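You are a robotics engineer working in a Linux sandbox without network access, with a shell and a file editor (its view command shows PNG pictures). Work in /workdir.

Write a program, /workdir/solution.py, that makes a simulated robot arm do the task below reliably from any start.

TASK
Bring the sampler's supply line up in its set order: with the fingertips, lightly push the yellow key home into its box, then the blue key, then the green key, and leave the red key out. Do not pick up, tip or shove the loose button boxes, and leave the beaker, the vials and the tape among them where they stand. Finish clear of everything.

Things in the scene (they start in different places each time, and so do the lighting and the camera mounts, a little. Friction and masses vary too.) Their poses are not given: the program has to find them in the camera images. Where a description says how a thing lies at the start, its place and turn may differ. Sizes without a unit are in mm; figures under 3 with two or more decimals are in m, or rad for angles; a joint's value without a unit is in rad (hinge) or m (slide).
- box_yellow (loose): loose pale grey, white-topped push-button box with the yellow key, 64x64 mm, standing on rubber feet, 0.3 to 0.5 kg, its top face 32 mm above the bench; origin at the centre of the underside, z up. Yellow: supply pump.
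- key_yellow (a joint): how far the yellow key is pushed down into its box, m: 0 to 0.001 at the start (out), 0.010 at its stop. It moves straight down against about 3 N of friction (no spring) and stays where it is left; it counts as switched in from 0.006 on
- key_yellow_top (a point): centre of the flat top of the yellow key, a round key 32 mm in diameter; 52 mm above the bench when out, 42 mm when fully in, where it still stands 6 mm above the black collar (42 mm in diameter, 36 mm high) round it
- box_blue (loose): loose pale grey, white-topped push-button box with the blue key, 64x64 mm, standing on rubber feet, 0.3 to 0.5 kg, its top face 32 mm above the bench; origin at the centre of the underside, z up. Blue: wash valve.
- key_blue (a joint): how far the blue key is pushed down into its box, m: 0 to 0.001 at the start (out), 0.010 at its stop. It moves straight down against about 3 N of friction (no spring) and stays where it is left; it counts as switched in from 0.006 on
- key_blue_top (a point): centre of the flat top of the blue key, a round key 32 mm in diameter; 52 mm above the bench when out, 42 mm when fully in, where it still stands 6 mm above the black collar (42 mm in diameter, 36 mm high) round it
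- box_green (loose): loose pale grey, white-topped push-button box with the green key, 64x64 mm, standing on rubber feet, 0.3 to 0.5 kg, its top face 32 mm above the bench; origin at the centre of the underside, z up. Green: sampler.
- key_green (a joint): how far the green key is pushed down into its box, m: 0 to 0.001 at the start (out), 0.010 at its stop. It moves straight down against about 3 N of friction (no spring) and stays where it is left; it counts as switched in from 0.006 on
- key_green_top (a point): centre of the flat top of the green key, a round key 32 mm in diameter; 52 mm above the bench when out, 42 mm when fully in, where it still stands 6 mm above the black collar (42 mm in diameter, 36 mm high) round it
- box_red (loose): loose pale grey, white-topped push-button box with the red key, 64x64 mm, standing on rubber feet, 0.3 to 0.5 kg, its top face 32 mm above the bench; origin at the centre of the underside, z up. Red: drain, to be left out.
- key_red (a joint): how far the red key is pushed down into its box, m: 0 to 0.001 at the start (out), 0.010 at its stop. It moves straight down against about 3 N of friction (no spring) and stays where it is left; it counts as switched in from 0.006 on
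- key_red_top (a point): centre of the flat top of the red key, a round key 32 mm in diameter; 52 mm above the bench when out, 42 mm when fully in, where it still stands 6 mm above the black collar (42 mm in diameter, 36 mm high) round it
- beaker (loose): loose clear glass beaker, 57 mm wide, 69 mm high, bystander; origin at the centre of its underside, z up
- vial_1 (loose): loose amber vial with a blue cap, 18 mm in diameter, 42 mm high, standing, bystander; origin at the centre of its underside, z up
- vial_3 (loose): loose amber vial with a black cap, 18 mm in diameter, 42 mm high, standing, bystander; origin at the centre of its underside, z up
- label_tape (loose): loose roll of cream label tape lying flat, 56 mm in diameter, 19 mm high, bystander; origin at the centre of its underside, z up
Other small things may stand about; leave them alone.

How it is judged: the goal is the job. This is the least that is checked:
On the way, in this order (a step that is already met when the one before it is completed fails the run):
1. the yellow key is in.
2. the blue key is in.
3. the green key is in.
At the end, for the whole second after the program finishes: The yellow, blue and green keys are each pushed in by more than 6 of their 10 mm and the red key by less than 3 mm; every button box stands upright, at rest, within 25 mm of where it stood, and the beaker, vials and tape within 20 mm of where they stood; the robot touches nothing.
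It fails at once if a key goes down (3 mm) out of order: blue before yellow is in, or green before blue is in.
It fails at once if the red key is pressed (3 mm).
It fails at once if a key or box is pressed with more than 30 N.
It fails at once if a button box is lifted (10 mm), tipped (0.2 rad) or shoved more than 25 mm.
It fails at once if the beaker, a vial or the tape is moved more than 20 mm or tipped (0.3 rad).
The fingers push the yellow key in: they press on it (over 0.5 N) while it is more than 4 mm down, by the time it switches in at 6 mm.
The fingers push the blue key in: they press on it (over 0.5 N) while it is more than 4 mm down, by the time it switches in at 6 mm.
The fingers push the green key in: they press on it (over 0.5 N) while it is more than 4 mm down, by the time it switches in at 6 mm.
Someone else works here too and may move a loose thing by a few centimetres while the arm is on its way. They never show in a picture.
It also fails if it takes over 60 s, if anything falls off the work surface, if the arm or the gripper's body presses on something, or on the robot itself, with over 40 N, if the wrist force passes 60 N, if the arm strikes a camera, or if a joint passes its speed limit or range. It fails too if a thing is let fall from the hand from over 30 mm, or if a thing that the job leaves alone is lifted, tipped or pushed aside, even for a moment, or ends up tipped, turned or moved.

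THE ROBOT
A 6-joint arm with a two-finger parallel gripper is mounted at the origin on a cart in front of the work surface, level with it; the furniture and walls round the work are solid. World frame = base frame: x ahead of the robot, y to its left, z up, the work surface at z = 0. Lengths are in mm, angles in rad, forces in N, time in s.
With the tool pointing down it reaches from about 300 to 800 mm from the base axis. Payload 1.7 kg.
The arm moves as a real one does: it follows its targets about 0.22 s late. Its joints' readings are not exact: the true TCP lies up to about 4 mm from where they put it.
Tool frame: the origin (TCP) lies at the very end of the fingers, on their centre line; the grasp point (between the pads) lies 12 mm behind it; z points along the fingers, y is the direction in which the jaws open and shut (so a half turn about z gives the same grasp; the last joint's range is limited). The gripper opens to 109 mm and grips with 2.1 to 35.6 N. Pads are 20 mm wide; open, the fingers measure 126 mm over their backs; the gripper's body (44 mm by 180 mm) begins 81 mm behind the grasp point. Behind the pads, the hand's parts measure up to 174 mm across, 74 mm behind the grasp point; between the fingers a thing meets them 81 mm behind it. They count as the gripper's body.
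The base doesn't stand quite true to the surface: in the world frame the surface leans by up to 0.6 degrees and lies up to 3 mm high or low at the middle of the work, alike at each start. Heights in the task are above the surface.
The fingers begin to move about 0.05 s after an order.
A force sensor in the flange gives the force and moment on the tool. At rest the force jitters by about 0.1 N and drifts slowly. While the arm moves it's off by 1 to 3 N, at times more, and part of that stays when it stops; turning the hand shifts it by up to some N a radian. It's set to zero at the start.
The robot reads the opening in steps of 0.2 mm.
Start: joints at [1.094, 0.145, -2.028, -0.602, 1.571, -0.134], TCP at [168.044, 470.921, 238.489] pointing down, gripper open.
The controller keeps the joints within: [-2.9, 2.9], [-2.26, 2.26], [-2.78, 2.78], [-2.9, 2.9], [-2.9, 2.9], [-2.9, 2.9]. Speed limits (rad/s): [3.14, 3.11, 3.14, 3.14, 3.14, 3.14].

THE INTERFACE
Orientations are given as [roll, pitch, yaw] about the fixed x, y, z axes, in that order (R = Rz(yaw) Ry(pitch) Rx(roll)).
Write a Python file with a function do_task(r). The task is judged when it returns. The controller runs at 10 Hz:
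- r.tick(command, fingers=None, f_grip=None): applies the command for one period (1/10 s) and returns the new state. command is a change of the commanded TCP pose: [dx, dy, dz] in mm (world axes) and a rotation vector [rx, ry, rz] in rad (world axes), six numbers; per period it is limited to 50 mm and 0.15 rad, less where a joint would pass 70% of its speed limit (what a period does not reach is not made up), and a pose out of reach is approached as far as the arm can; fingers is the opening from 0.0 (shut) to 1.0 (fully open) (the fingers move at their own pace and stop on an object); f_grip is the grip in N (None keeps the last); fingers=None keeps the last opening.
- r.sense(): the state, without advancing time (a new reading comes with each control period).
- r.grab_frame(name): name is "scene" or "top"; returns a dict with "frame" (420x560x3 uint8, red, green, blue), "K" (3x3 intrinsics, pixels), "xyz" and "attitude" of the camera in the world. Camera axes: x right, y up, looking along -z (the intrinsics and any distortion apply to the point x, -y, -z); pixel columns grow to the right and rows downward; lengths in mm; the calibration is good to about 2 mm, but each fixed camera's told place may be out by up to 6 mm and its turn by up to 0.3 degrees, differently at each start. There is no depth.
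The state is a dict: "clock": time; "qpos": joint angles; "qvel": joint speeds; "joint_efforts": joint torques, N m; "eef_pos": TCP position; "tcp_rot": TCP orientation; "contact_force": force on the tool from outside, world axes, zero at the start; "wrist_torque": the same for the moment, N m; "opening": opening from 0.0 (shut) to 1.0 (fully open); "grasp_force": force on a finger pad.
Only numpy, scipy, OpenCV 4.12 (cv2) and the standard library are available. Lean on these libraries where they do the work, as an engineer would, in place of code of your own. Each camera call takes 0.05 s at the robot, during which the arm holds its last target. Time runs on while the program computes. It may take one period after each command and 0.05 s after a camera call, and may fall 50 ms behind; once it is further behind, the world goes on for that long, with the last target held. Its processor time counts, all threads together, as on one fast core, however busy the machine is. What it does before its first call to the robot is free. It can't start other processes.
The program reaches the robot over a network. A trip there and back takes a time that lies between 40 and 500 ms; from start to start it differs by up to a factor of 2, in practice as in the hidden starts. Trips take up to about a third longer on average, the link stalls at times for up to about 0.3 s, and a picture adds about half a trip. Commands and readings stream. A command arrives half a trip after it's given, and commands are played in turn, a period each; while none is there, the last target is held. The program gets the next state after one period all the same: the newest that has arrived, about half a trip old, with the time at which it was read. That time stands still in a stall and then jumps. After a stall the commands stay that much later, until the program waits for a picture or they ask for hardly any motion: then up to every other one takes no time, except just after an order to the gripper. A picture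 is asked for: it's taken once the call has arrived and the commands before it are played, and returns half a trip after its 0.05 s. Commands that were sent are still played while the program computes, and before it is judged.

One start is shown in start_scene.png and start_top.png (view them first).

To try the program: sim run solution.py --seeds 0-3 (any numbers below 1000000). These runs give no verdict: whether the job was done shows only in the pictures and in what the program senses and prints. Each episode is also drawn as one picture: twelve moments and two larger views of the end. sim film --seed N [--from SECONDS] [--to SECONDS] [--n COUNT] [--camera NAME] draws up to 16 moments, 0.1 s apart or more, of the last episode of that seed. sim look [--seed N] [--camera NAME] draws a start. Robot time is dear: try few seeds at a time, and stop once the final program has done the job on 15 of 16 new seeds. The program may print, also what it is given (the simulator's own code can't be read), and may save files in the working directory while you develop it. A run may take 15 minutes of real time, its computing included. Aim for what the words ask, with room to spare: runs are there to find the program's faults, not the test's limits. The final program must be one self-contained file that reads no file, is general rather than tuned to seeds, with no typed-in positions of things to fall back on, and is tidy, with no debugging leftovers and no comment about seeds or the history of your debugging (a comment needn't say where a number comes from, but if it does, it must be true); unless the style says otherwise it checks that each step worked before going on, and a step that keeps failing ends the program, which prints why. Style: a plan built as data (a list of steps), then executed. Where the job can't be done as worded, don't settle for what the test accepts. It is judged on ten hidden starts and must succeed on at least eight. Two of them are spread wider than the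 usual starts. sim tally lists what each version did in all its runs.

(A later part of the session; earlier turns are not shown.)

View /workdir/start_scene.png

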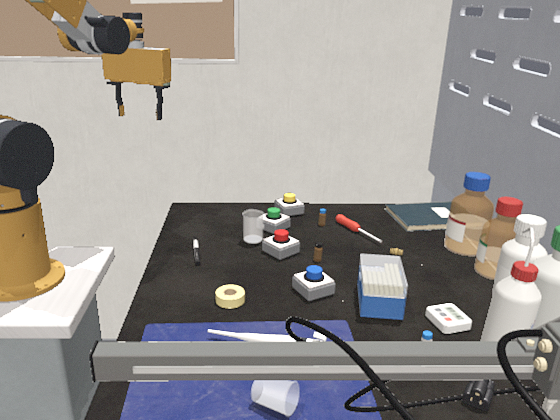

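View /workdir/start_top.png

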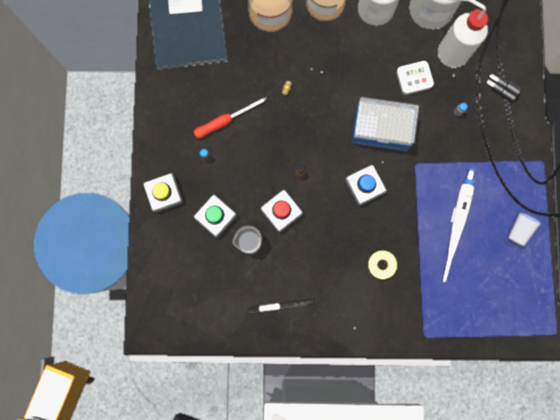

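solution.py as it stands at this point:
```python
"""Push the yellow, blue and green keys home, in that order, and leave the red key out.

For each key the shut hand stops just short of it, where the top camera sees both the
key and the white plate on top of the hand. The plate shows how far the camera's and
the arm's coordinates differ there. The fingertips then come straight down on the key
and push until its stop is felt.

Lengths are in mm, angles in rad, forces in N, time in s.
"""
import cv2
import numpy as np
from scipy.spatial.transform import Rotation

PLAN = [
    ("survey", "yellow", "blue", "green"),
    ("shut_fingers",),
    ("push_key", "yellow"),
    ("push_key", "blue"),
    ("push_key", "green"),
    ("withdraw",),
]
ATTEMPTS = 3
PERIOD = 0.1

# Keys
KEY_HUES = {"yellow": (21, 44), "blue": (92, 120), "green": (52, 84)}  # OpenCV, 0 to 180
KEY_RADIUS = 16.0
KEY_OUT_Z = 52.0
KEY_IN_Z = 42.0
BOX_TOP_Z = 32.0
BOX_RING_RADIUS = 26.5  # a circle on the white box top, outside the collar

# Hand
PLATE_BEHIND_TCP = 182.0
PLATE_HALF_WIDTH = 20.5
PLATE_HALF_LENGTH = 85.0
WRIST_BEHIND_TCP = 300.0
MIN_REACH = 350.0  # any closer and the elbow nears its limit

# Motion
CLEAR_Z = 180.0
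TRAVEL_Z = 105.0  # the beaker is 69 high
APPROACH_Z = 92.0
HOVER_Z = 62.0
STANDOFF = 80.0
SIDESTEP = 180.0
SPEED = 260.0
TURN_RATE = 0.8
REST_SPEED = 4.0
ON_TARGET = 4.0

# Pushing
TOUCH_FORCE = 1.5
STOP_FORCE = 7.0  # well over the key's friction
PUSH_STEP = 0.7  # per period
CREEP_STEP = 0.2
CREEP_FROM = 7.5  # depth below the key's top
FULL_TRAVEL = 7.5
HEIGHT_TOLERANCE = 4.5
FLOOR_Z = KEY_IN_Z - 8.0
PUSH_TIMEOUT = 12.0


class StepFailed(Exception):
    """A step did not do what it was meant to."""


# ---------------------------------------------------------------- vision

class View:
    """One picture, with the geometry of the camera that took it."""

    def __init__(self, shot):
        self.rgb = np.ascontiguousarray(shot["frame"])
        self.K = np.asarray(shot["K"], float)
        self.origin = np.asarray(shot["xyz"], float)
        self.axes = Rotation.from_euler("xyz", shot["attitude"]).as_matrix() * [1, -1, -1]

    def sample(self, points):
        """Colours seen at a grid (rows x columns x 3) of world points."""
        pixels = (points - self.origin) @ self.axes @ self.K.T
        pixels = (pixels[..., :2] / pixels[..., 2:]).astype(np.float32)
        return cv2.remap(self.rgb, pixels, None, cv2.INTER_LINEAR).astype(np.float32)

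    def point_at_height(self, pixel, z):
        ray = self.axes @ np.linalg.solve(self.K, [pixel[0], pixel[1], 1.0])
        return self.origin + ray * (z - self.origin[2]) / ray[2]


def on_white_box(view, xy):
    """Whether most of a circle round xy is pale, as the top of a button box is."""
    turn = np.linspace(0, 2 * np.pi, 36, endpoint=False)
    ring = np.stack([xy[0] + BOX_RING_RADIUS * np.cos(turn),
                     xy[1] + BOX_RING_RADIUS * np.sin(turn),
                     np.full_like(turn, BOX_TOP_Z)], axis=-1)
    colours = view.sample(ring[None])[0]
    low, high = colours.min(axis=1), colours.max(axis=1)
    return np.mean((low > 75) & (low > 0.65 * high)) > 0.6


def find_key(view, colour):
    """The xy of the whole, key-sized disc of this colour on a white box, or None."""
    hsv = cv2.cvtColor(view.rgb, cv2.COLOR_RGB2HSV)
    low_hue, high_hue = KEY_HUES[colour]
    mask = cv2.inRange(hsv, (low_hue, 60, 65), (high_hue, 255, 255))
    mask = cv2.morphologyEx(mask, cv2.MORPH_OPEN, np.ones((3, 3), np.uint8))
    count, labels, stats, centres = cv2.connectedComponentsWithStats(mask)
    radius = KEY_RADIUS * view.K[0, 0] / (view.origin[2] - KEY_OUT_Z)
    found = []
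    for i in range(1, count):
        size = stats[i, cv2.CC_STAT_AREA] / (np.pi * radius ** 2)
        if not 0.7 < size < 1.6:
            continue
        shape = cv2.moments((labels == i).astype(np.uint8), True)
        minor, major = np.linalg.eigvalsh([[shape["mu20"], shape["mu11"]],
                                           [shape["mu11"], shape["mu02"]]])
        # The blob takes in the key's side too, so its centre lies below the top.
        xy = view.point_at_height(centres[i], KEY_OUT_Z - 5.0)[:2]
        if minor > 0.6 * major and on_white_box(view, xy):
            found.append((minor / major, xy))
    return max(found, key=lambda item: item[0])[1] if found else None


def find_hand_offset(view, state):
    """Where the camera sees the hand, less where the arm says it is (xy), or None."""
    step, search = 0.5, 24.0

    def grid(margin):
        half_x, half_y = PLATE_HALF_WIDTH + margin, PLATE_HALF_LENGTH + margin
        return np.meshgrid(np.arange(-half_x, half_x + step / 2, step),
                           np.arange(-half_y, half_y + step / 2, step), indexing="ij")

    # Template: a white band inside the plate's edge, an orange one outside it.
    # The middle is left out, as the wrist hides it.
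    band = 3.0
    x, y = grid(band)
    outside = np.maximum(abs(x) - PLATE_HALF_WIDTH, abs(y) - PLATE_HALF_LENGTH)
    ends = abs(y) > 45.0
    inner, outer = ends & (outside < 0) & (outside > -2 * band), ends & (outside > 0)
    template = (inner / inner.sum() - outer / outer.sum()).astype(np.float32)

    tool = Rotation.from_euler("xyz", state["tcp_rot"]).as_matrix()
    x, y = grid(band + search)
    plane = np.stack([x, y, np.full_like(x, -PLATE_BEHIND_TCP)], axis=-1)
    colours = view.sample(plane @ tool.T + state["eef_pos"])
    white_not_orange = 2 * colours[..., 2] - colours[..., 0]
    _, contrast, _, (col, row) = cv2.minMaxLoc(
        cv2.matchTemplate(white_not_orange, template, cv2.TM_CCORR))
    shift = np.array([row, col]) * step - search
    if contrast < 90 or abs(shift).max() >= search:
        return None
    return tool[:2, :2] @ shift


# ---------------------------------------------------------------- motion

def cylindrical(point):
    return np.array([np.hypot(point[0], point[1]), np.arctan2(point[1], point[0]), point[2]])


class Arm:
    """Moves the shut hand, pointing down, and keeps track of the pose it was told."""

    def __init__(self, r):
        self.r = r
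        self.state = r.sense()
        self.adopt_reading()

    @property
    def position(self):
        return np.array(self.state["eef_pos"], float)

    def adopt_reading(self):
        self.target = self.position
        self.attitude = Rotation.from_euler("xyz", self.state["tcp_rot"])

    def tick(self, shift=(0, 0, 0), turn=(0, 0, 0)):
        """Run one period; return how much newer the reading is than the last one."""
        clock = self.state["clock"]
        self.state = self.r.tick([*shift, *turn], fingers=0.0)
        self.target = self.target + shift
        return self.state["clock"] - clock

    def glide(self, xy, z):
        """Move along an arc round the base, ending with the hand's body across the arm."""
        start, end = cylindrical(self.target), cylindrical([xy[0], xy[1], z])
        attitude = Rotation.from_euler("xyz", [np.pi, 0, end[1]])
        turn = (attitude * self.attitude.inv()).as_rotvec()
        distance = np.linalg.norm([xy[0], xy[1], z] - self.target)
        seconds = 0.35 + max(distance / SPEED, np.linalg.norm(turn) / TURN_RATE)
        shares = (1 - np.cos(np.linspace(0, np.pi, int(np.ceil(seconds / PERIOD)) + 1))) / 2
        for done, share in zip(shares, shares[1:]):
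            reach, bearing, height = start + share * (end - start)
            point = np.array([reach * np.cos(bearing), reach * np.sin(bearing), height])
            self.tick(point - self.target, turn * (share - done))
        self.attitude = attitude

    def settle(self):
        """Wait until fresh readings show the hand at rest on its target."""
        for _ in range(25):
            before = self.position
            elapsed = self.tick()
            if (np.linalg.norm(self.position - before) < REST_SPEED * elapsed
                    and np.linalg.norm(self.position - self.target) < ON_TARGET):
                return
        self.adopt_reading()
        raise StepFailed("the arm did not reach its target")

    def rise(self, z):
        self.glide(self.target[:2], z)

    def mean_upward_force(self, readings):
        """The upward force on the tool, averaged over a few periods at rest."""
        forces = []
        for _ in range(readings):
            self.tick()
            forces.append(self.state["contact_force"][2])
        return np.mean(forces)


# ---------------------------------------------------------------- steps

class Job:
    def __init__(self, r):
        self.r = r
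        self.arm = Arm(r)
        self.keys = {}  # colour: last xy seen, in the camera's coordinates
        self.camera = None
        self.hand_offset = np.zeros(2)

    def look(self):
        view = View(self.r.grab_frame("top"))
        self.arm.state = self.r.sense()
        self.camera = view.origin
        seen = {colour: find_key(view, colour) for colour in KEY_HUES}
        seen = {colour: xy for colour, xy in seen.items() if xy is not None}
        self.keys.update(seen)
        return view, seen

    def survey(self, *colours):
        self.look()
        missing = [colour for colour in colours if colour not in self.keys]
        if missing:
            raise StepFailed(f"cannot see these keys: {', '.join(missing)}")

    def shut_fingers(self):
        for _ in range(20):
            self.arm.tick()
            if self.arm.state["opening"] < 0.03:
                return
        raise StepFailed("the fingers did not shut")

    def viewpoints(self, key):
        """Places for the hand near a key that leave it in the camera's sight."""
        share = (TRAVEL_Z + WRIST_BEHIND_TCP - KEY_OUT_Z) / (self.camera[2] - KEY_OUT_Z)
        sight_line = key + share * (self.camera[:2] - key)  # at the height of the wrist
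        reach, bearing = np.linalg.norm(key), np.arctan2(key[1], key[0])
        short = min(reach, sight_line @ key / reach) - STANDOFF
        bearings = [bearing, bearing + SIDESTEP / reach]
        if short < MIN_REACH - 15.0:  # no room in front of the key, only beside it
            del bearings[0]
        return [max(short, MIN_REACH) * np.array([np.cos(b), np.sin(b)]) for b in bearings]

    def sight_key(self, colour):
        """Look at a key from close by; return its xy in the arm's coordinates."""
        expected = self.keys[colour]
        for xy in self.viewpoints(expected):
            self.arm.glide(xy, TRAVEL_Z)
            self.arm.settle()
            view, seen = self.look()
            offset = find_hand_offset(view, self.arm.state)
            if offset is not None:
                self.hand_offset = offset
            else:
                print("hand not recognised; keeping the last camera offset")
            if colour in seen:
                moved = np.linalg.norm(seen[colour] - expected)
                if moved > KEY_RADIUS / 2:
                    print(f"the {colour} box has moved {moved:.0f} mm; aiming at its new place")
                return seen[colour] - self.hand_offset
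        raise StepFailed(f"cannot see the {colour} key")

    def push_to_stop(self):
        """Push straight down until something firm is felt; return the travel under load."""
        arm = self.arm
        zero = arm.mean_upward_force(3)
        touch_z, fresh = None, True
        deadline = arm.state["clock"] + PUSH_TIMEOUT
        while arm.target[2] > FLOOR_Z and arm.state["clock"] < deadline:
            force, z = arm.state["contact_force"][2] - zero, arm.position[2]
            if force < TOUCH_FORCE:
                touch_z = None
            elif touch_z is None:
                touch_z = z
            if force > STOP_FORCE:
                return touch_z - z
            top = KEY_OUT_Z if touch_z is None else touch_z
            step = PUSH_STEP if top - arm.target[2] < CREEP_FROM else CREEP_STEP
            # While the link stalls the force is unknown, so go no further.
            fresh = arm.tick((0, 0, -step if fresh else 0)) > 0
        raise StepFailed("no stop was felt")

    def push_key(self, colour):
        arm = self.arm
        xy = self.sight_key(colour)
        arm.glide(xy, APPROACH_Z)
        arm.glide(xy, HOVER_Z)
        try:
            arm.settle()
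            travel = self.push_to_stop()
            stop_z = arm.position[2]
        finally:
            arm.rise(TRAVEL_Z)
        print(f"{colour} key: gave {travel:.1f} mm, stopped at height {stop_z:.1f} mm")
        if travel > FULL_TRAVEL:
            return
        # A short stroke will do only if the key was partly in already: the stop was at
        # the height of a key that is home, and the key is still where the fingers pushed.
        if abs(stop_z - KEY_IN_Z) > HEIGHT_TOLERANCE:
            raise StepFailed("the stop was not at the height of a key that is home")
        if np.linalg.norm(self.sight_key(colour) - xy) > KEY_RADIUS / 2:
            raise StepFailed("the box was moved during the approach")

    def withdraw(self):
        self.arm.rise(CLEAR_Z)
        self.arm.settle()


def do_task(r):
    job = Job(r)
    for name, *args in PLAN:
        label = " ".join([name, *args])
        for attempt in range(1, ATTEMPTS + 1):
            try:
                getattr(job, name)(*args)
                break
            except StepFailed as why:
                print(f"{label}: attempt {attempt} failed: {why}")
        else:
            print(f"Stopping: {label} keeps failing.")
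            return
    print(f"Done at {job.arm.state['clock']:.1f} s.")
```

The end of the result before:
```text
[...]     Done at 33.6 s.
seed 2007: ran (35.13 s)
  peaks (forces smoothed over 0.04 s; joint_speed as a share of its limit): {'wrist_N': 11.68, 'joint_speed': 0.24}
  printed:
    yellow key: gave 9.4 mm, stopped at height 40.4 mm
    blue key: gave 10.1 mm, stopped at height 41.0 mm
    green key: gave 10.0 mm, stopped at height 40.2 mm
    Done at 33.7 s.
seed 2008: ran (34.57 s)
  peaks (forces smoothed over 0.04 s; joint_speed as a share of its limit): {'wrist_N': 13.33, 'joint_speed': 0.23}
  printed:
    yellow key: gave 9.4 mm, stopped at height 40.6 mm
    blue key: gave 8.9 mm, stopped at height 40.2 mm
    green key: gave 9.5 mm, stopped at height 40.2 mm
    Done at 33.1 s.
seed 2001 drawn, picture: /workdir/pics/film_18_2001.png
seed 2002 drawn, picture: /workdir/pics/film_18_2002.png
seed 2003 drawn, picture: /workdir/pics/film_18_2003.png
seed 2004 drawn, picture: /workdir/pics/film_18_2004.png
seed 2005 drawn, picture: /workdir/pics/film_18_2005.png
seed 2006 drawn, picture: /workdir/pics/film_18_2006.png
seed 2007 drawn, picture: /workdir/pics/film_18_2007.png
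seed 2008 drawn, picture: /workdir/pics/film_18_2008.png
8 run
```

```bash
cd /workdir; sim run solution.py --seeds 2009-2016 | grep -v drawn; sim tally
python3 - <<'E'
import cv2,glob,numpy as np
for b,name in((2001,'m1'),(2009,'m2')):
    T=[]
    for s in range(b,b+8):
        im=cv2.imread(glob.glob(f'pics/film_*_{s}.png')[0])
        a=cv2.resize(im[80:180,90:220],(455,350),interpolation=cv2.INTER_CUBIC)
        e=cv2.resize(im[675+160:675+360,780:1040],(455,350),interpolation=cv2.INTER_CUBIC)
        t=np.hstack([a,e]);cv2.putText(t,str(s),(5,20),0,.7,(0,255,255),2);T.append(t)
    cv2.imwrite(name+'.png',np.hstack([np.vstack(T[:4]),np.vstack(T[4:])]))
E
```

View /workdir/m1.png

View /workdir/m2.png

```text
seed 2009: ran (35.23 s)
  peaks (forces smoothed over 0.04 s; joint_speed as a share of its limit): {'wrist_N': 12.09, 'joint_speed': 0.25}
  printed:
    yellow key: gave 10.3 mm, stopped at height 39.8 mm
    blue key: gave 10.1 mm, stopped at height 40.7 mm
    green key: gave 9.9 mm, stopped at height 41.1 mm
    Done at 33.8 s.
seed 2010: ran (36.9 s)
  peaks (forces smoothed over 0.04 s; joint_speed as a share of its limit): {'wrist_N': 13.87, 'joint_speed': 0.26}
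  printed:
    yellow key: gave 9.8 mm, stopped at height 40.2 mm
    blue key: gave 9.7 mm, stopped at height 41.1 mm
    green key: gave 9.8 mm, stopped at height 39.9 mm
    Done at 35.4 s.
seed 2011: ran (35.06 s)
  peaks (forces smoothed over 0.04 s; joint_speed as a share of its limit): {'wrist_N': 13.55, 'joint_speed': 0.28}
  printed:
    yellow key: gave 9.5 mm, stopped at height 41.0 mm
    blue key: gave 10.0 mm, stopped at height 40.2 mm
    green key: gave 10.0 mm, stopped at height 40.2 mm
    Done at 33.5 s.
seed 2012: ran (35.32 s)
  peaks (forces smoothed over 0.04 s; joint_speed as a share of its limit): {'wrist_N': 12.83, 'joint_speed': 0.29}
  printed:
    yellow key: gave 10.0 mm, stopped at height 40.1 mm
    blue key: gave 10.0 mm, stopped at height 40.9 mm
    green key: gave 10.1 mm, stopped at height 41.1 mm
    Done at 33.8 s.
seed 2013: ran (33.9 s)
  peaks (forces smoothed over 0.04 s; joint_speed as a share of its limit): {'wrist_N': 14.27, 'joint_speed': 0.28}
  printed:
    yellow key: gave 9.5 mm, stopped at height 40.2 mm
    blue key: gave 9.2 mm, stopped at height 40.7 mm
    green key: gave 9.9 mm, stopped at height 41.2 mm
    Done at 32.4 s.
seed 2014: ran (35.03 s)
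  peaks (forces smoothed over 0.04 s; joint_speed as a share of its limit): {'wrist_N': 18.94, 'joint_speed': 0.26}
  printed:
    yellow key: gave 9.4 mm, stopped at height 40.1 mm
    blue key: gave 9.8 mm, stopped at height 40.3 mm
    green key: gave 3.3 mm, stopped at height 41.1 mm
    Done at 33.6 s.
seed 2015: ran (35.93 s)
  peaks (forces smoothed over 0.04 s; joint_speed as a share of its limit): {'wrist_N': 14.68, 'joint_speed': 0.35}
  printed:
    yellow key: gave 9.9 mm, stopped at height 41.2 mm
    blue key: gave 9.6 mm, stopped at height 40.2 mm
    green key: gave 10.3 mm, stopped at height 40.0 mm
    Done at 34.5 s.
seed 2016: ran (35.57 s)
  peaks (forces smoothed over 0.04 s; joint_speed as a share of its limit): {'wrist_N': 13.98, 'joint_speed': 0.22}
  printed:
    yellow key: gave 9.5 mm, stopped at height 40.9 mm
    blue key: gave 10.2 mm, stopped at height 40.2 mm
    green key: gave 9.5 mm, stopped at height 40.5 mm
    Done at 34.0 s.
8 run
version 1, probe.py: 1 runs, on seeds 1; peak wrist force 0 N, highest fall 0 mm, largest shift of a thing to be left alone 0 mm
version 2, dev.py: 1 runs, on seeds 1; peak wrist force 12 N, highest fall 0 mm, largest shift of a thing to be left alone 0 mm
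version 3, dev.py: 6 runs, on seeds 2-7; peak wrist force 14 N, highest fall 0 mm, largest shift of a thing to be left alone 0 mm
version 4, dev.py: 1 runs, on seeds 111; peak wrist force 14 N, highest fall 0 mm, largest shift of a thing to be left alone 0 mm
version 5, dev.py: 1 runs, on seeds 112; peak wrist force 13 N, highest fall 0 mm, largest shift of a thing to be left alone 0 mm
version 6, solution.py as it stands: 16 runs, on seeds 2001-2016; peak wrist force 19 N, highest fall 0 mm, largest shift of a thing to be left alone 0 mm
```

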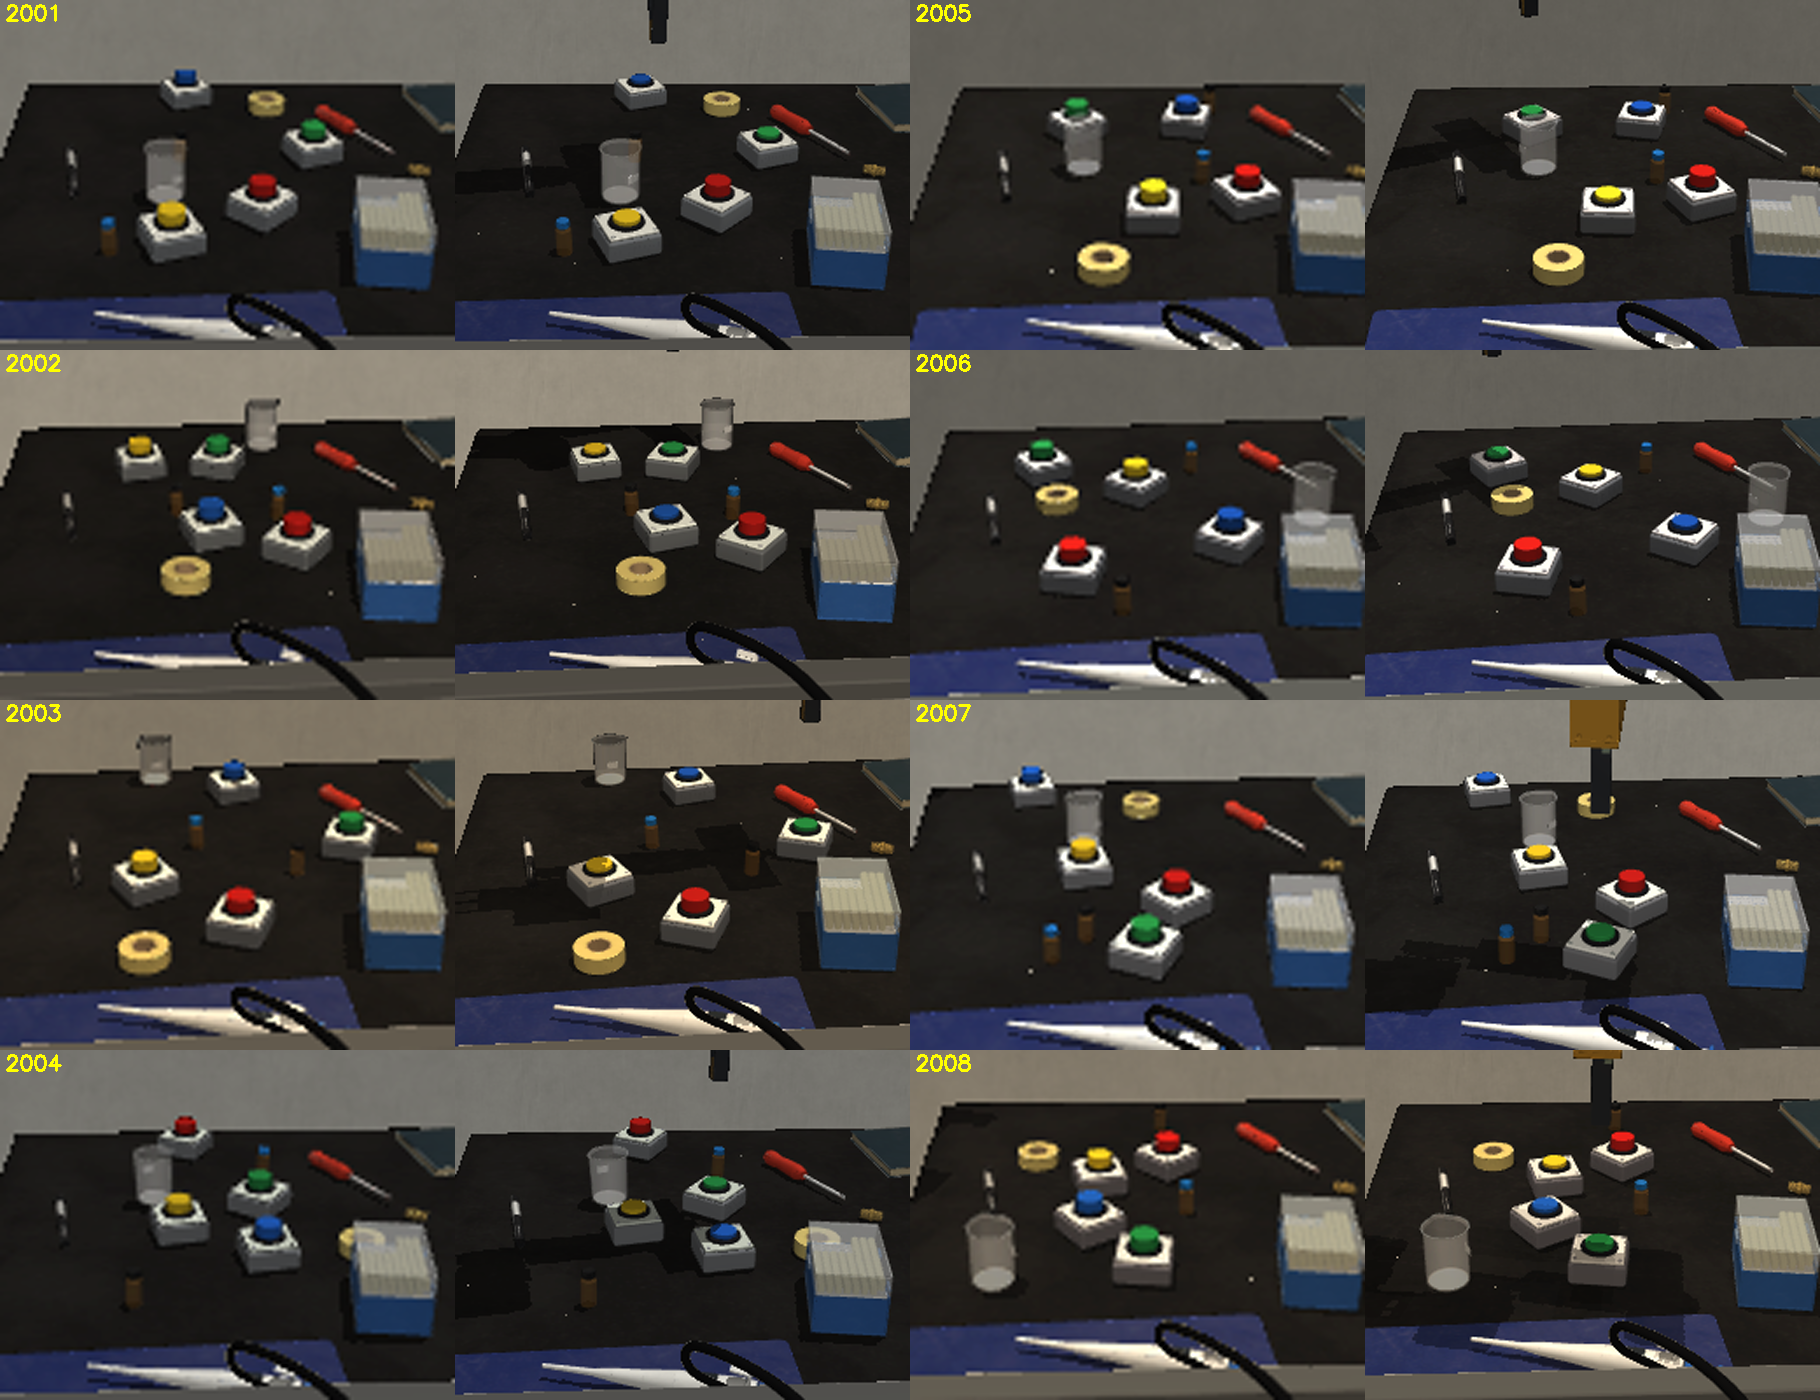

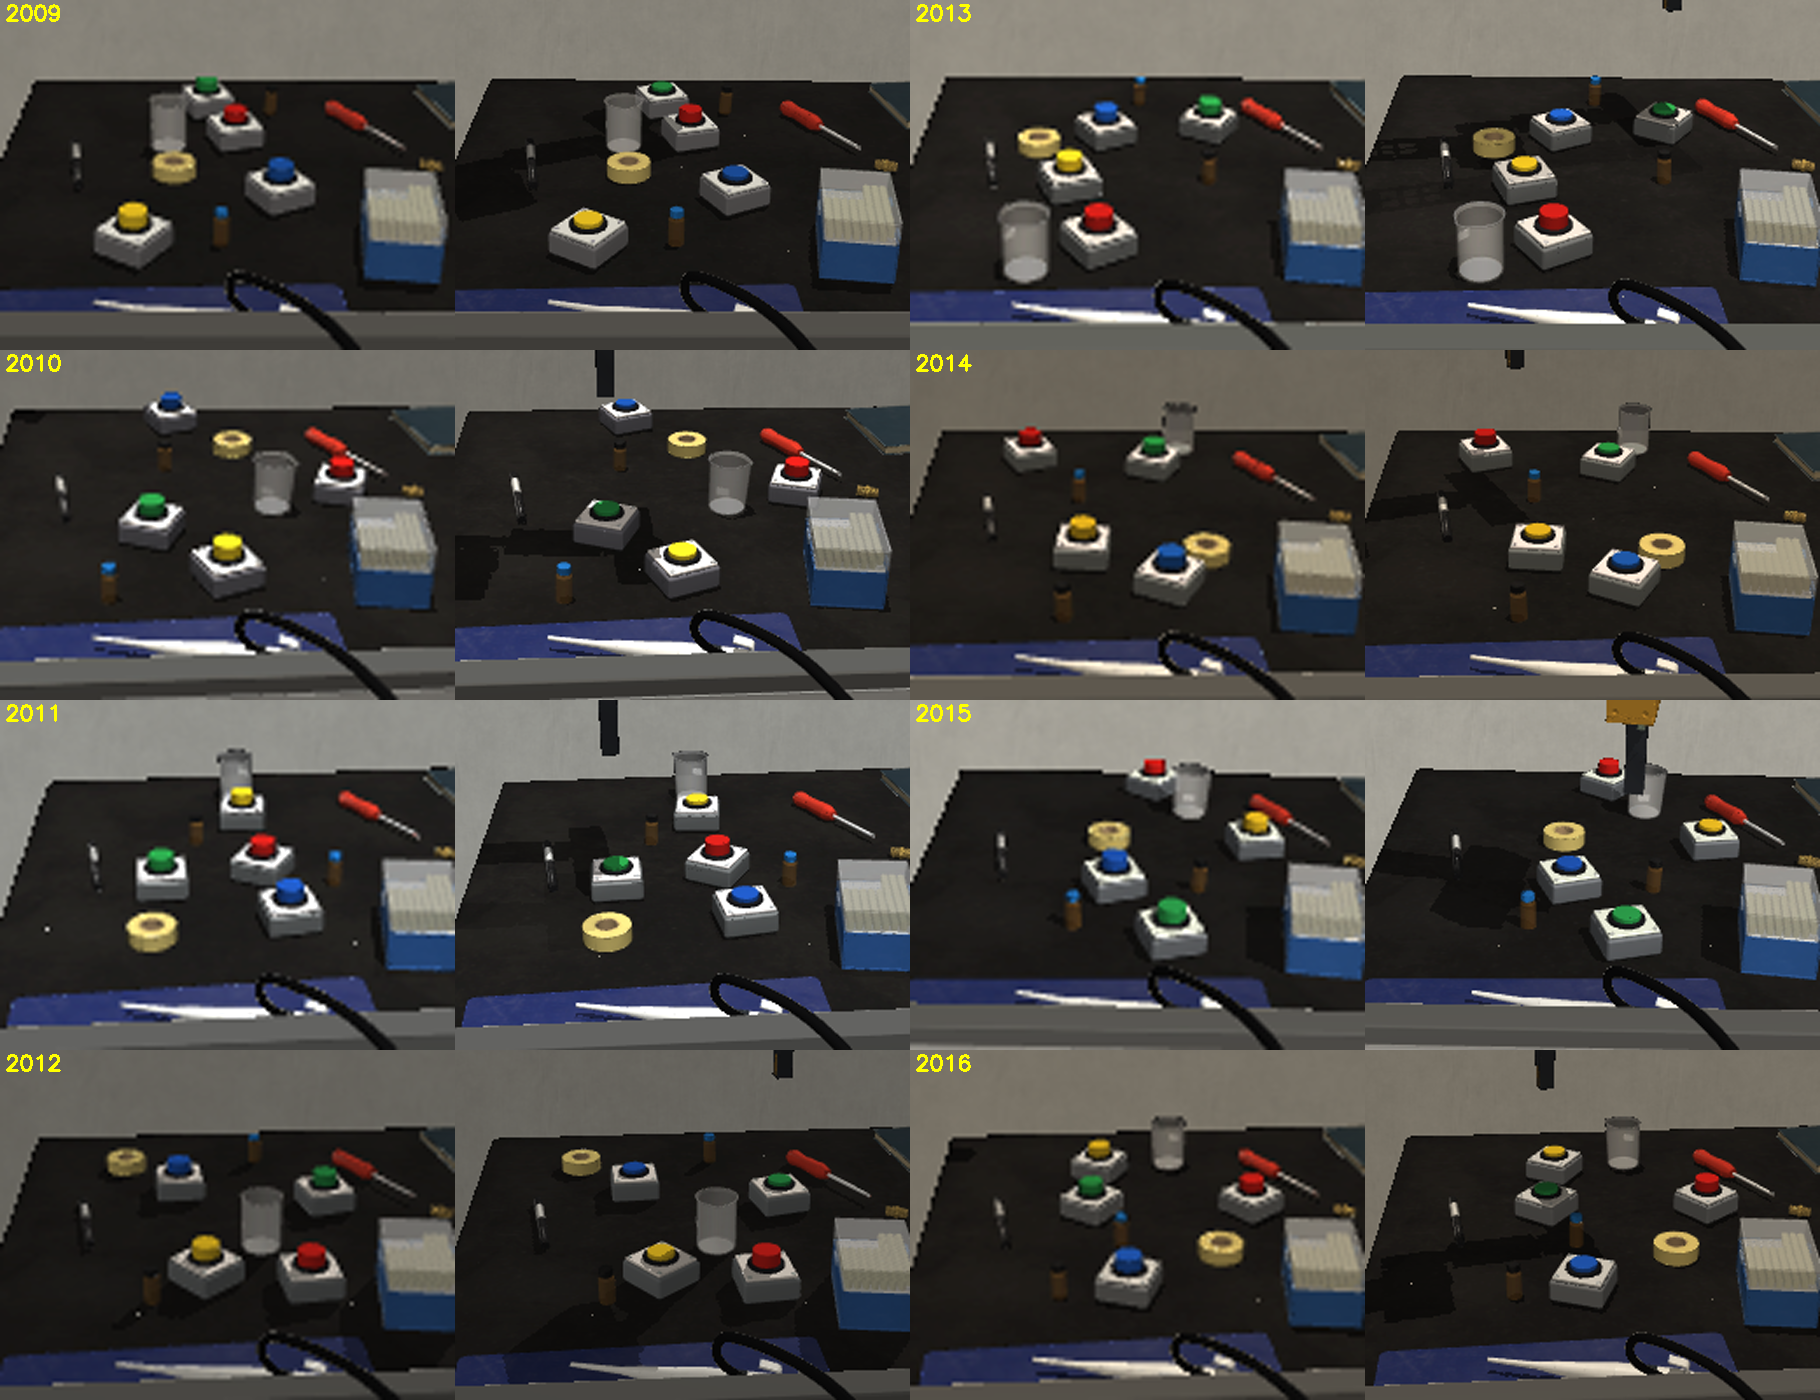

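```bash
cd /workdir; python3 - <<'E'
s=open('solution.py').read()
s=s.replace('''            top = KEY_OUT_Z if touch_z is None else touch_z
''','''            # Slow down ahead of the stop, however late the touch was felt.
            top = KEY_OUT_Z if touch_z is None else max(touch_z, KEY_OUT_Z)
''').replace('''        # A short stroke will do only if the key was partly in already: the stop was at
        # the height of a key that is home, and the key is still where the fingers pushed.
''','''        # With only part of the stroke felt, the key counts as home if the stop was at
        # the right height and the key is still where the fingers pushed.
''')
open('solution.py','w').write(s)
E
sim run solution.py --seeds 2014 | grep -v drawn; sim run solution.py --seeds 3001-3008 | grep -v drawn
```

```text
seed 2014: ran (36.19 s)
  peaks (forces smoothed over 0.04 s; joint_speed as a share of its limit): {'wrist_N': 11.06, 'joint_speed': 0.26}
  printed:
    yellow key: gave 9.2 mm, stopped at height 40.2 mm
    blue key: gave 9.8 mm, stopped at height 40.3 mm
    green key: gave 9.5 mm, stopped at height 41.2 mm
    Done at 34.7 s.
1 run
seed 3001: ran (35.73 s)
  peaks (forces smoothed over 0.04 s; joint_speed as a share of its limit): {'wrist_N': 12.71, 'joint_speed': 0.3}
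  printed:
    yellow key: gave 10.0 mm, stopped at height 41.3 mm
    blue key: gave 9.4 mm, stopped at height 40.2 mm
    green key: gave 9.8 mm, stopped at height 40.7 mm
    Done at 34.2 s.
seed 3002: ran (37.38 s)
  peaks (forces smoothed over 0.04 s; joint_speed as a share of its limit): {'wrist_N': 13.48, 'joint_speed': 0.28}
  printed:
    yellow key: gave 9.7 mm, stopped at height 40.1 mm
    blue key: gave 9.6 mm, stopped at height 40.8 mm
    green key: gave 10.0 mm, stopped at height 41.0 mm
    Done at 35.9 s.
seed 3003: ran (36.82 s)
  peaks (forces smoothed over 0.04 s; joint_speed as a share of its limit): {'wrist_N': 13.0, 'joint_speed': 0.24}
  printed:
    yellow key: gave 9.0 mm, stopped at height 40.9 mm
    blue key: gave 9.7 mm, stopped at height 40.6 mm
    green key: gave 10.2 mm, stopped at height 40.0 mm
    Done at 35.3 s.
seed 3004: ran (36.72 s)
  peaks (forces smoothed over 0.04 s; joint_speed as a share of its limit): {'wrist_N': 10.03, 'joint_speed': 0.27}
  printed:
    yellow key: gave 9.0 mm, stopped at height 40.1 mm
    blue key: gave 9.5 mm, stopped at height 41.1 mm
    green key: gave 10.2 mm, stopped at height 41.1 mm
    Done at 35.3 s.
seed 3005: ran (36.77 s)
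  peaks (forces smoothed over 0.04 s; joint_speed as a share of its limit): {'wrist_N': 12.27, 'joint_speed': 0.26}
  printed:
    yellow key: gave 9.7 mm, stopped at height 40.4 mm
    blue key: gave 9.5 mm, stopped at height 40.8 mm
    green key: gave 9.2 mm, stopped at height 40.1 mm
    Done at 35.3 s.
seed 3006: ran (36.28 s)
  peaks (forces smoothed over 0.04 s; joint_speed as a share of its limit): {'wrist_N': 11.82, 'joint_speed': 0.26}
  printed:
    yellow key: gave 10.2 mm, stopped at height 40.5 mm
    blue key: gave 10.2 mm, stopped at height 40.4 mm
    green key: gave 9.7 mm, stopped at height 40.5 mm
    Done at 34.8 s.
seed 3007: ran (36.68 s)
  peaks (forces smoothed over 0.04 s; joint_speed as a share of its limit): {'wrist_N': 12.61, 'joint_speed': 0.26}
  printed:
    yellow key: gave 10.0 mm, stopped at height 40.1 mm
    blue key: gave 9.9 mm, stopped at height 41.1 mm
    green key: gave 9.4 mm, stopped at height 41.1 mm
    Done at 35.2 s.
seed 3008: ran (38.65 s)
  peaks (forces smoothed over 0.04 s; joint_speed as a share of its limit): {'wrist_N': 12.65, 'joint_speed': 0.27}
  printed:
    yellow key: gave 10.2 mm, stopped at height 40.5 mm
    blue key: gave 9.2 mm, stopped at height 39.8 mm
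    green key: gave 10.6 mm, stopped at height 40.4 mm
    Done at 37.2 s.
8 run
```

```bash
cd /workdir; sim run solution.py --seeds 3009-3016 | grep -v drawn; sim tally | tail -2
python3 - <<'E'
import cv2,glob,numpy as np
for b,name in((3001,'m1'),(3009,'m2')):
    T=[]
    for s in range(b,b+8):
        im=cv2.imread(glob.glob(f'pics/film_*_{s}.png')[0])
        a=cv2.resize(im[80:180,90:220],(455,350),interpolation=cv2.INTER_CUBIC)
        e=cv2.resize(im[675+160:675+360,780:1040],(455,350),interpolation=cv2.INTER_CUBIC)
        t=np.hstack([a,e]);cv2.putText(t,str(s),(5,20),0,.7,(0,255,255),2);T.append(t)
    cv2.imwrite(name+'.png',np.hstack([np.vstack(T[:4]),np.vstack(T[4:])]))
E
```

View /workdir/m1.png

View /workdir/m2.png

```text
seed 3009: ran (37.58 s)
  peaks (forces smoothed over 0.04 s; joint_speed as a share of its limit): {'wrist_N': 12.65, 'joint_speed': 0.25}
  printed:
    yellow key: gave 9.5 mm, stopped at height 40.3 mm
    blue key: gave 10.0 mm, stopped at height 40.9 mm
    green key: gave 9.9 mm, stopped at height 41.0 mm
    Done at 36.1 s.
seed 3010: ran (38.09 s)
  peaks (forces smoothed over 0.04 s; joint_speed as a share of its limit): {'wrist_N': 14.07, 'joint_speed': 0.34}
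  printed:
    yellow key: gave 10.1 mm, stopped at height 40.9 mm
    blue key: gave 9.0 mm, stopped at height 40.7 mm
    green key: gave 9.8 mm, stopped at height 40.7 mm
    Done at 36.6 s.
seed 3011: ran (39.1 s)
  peaks (forces smoothed over 0.04 s; joint_speed as a share of its limit): {'wrist_N': 12.86, 'joint_speed': 0.26}
  printed:
    yellow key: gave 1.7 mm, stopped at height 40.0 mm
    blue key: gave 9.7 mm, stopped at height 41.2 mm
    green key: gave 9.9 mm, stopped at height 40.5 mm
    Done at 37.7 s.
seed 3012: ran (36.53 s)
  peaks (forces smoothed over 0.04 s; joint_speed as a share of its limit): {'wrist_N': 11.73, 'joint_speed': 0.26}
  printed:
    yellow key: gave 9.8 mm, stopped at height 41.1 mm
    blue key: gave 10.1 mm, stopped at height 40.9 mm
    green key: gave 9.8 mm, stopped at height 40.4 mm
    Done at 35.0 s.
seed 3013: ran (36.4 s)
  peaks (forces smoothed over 0.04 s; joint_speed as a share of its limit): {'wrist_N': 12.32, 'joint_speed': 0.33}
  printed:
    yellow key: gave 9.9 mm, stopped at height 39.7 mm
    blue key: gave 9.8 mm, stopped at height 40.5 mm
    green key: gave 10.5 mm, stopped at height 41.1 mm
    Done at 34.9 s.
seed 3014: ran (38.94 s)
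  peaks (forces smoothed over 0.04 s; joint_speed as a share of its limit): {'wrist_N': 12.56, 'joint_speed': 0.29}
  printed:
    yellow key: gave 9.5 mm, stopped at height 41.3 mm
    blue key: gave 1.7 mm, stopped at height 40.3 mm
    green key: gave 9.5 mm, stopped at height 40.7 mm
    Done at 37.5 s.
seed 3015: ran (39.02 s)
  peaks (forces smoothed over 0.04 s; joint_speed as a share of its limit): {'wrist_N': 12.27, 'joint_speed': 0.29}
  printed:
    yellow key: gave 9.5 mm, stopped at height 40.9 mm
    blue key: gave 10.1 mm, stopped at height 40.8 mm
    green key: gave 10.1 mm, stopped at height 40.0 mm
    Done at 37.5 s.
seed 3016: ran (37.72 s)
  peaks (forces smoothed over 0.04 s; joint_speed as a share of its limit): {'wrist_N': 12.86, 'joint_speed': 0.27}
  printed:
    yellow key: gave 9.8 mm, stopped at height 41.0 mm
    blue key: gave 10.1 mm, stopped at height 40.5 mm
    green key: gave 10.2 mm, stopped at height 39.9 mm
    Done at 36.3 s.
8 run
version 6, solution.py: 16 runs, on seeds 2001-2016; peak wrist force 19 N, highest fall 0 mm, largest shift of a thing to be left alone 0 mm
version 7, solution.py as it stands: 17 runs, on seeds 2014,3001-3016; peak wrist force 14 N, highest fall 0 mm, largest shift of a thing to be left alone 0 mm
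```

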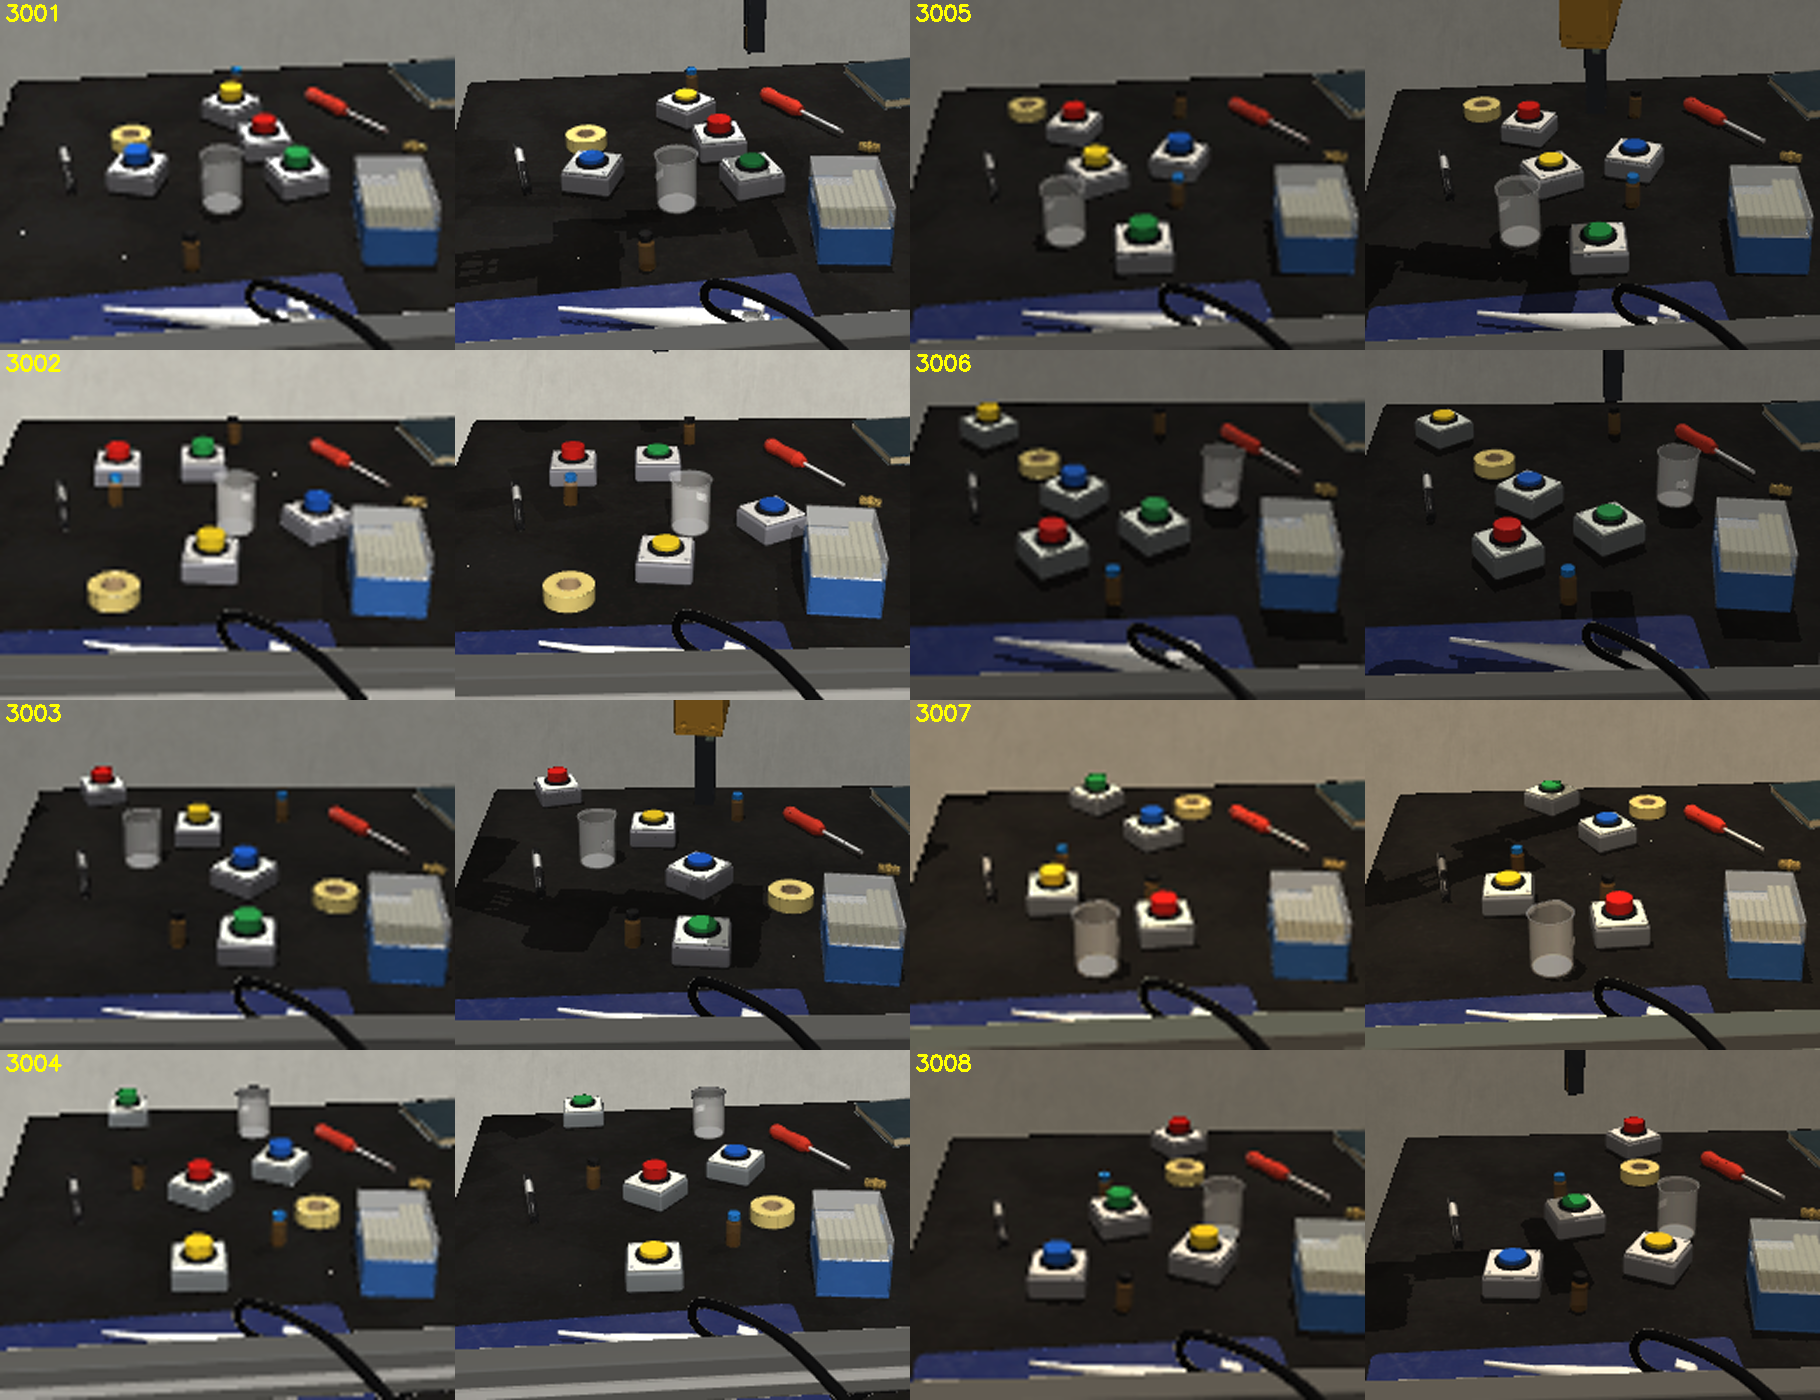

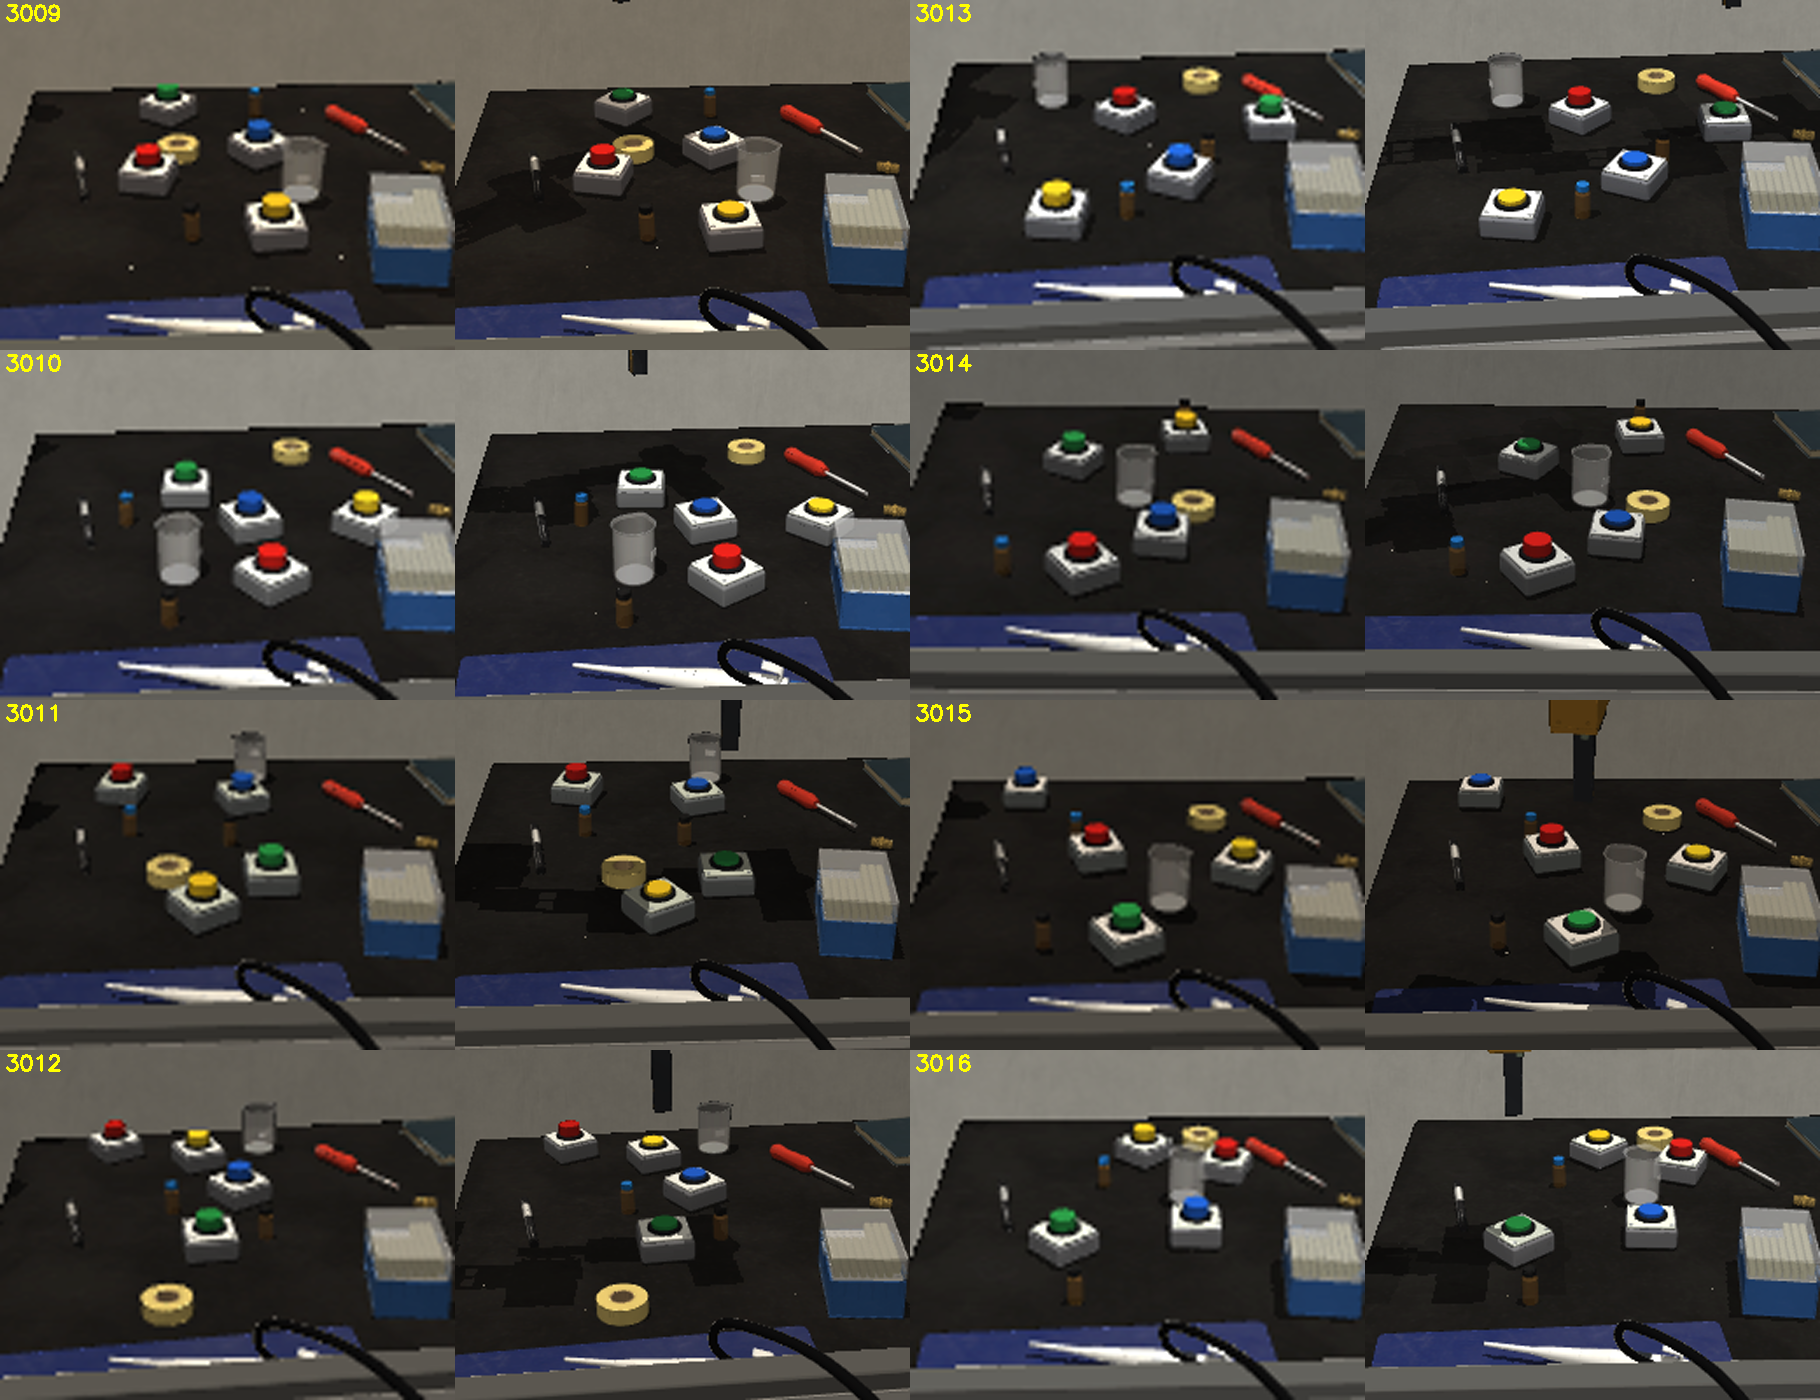

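```bash
cd /workdir; rm -rf d dev.py probe.py an.py an2.py wrap.txt fault.txt looks.txt m1.png m2.png __pycache__; ls
```

```text
pics
solution.py
start_scene.png
start_top.png
```

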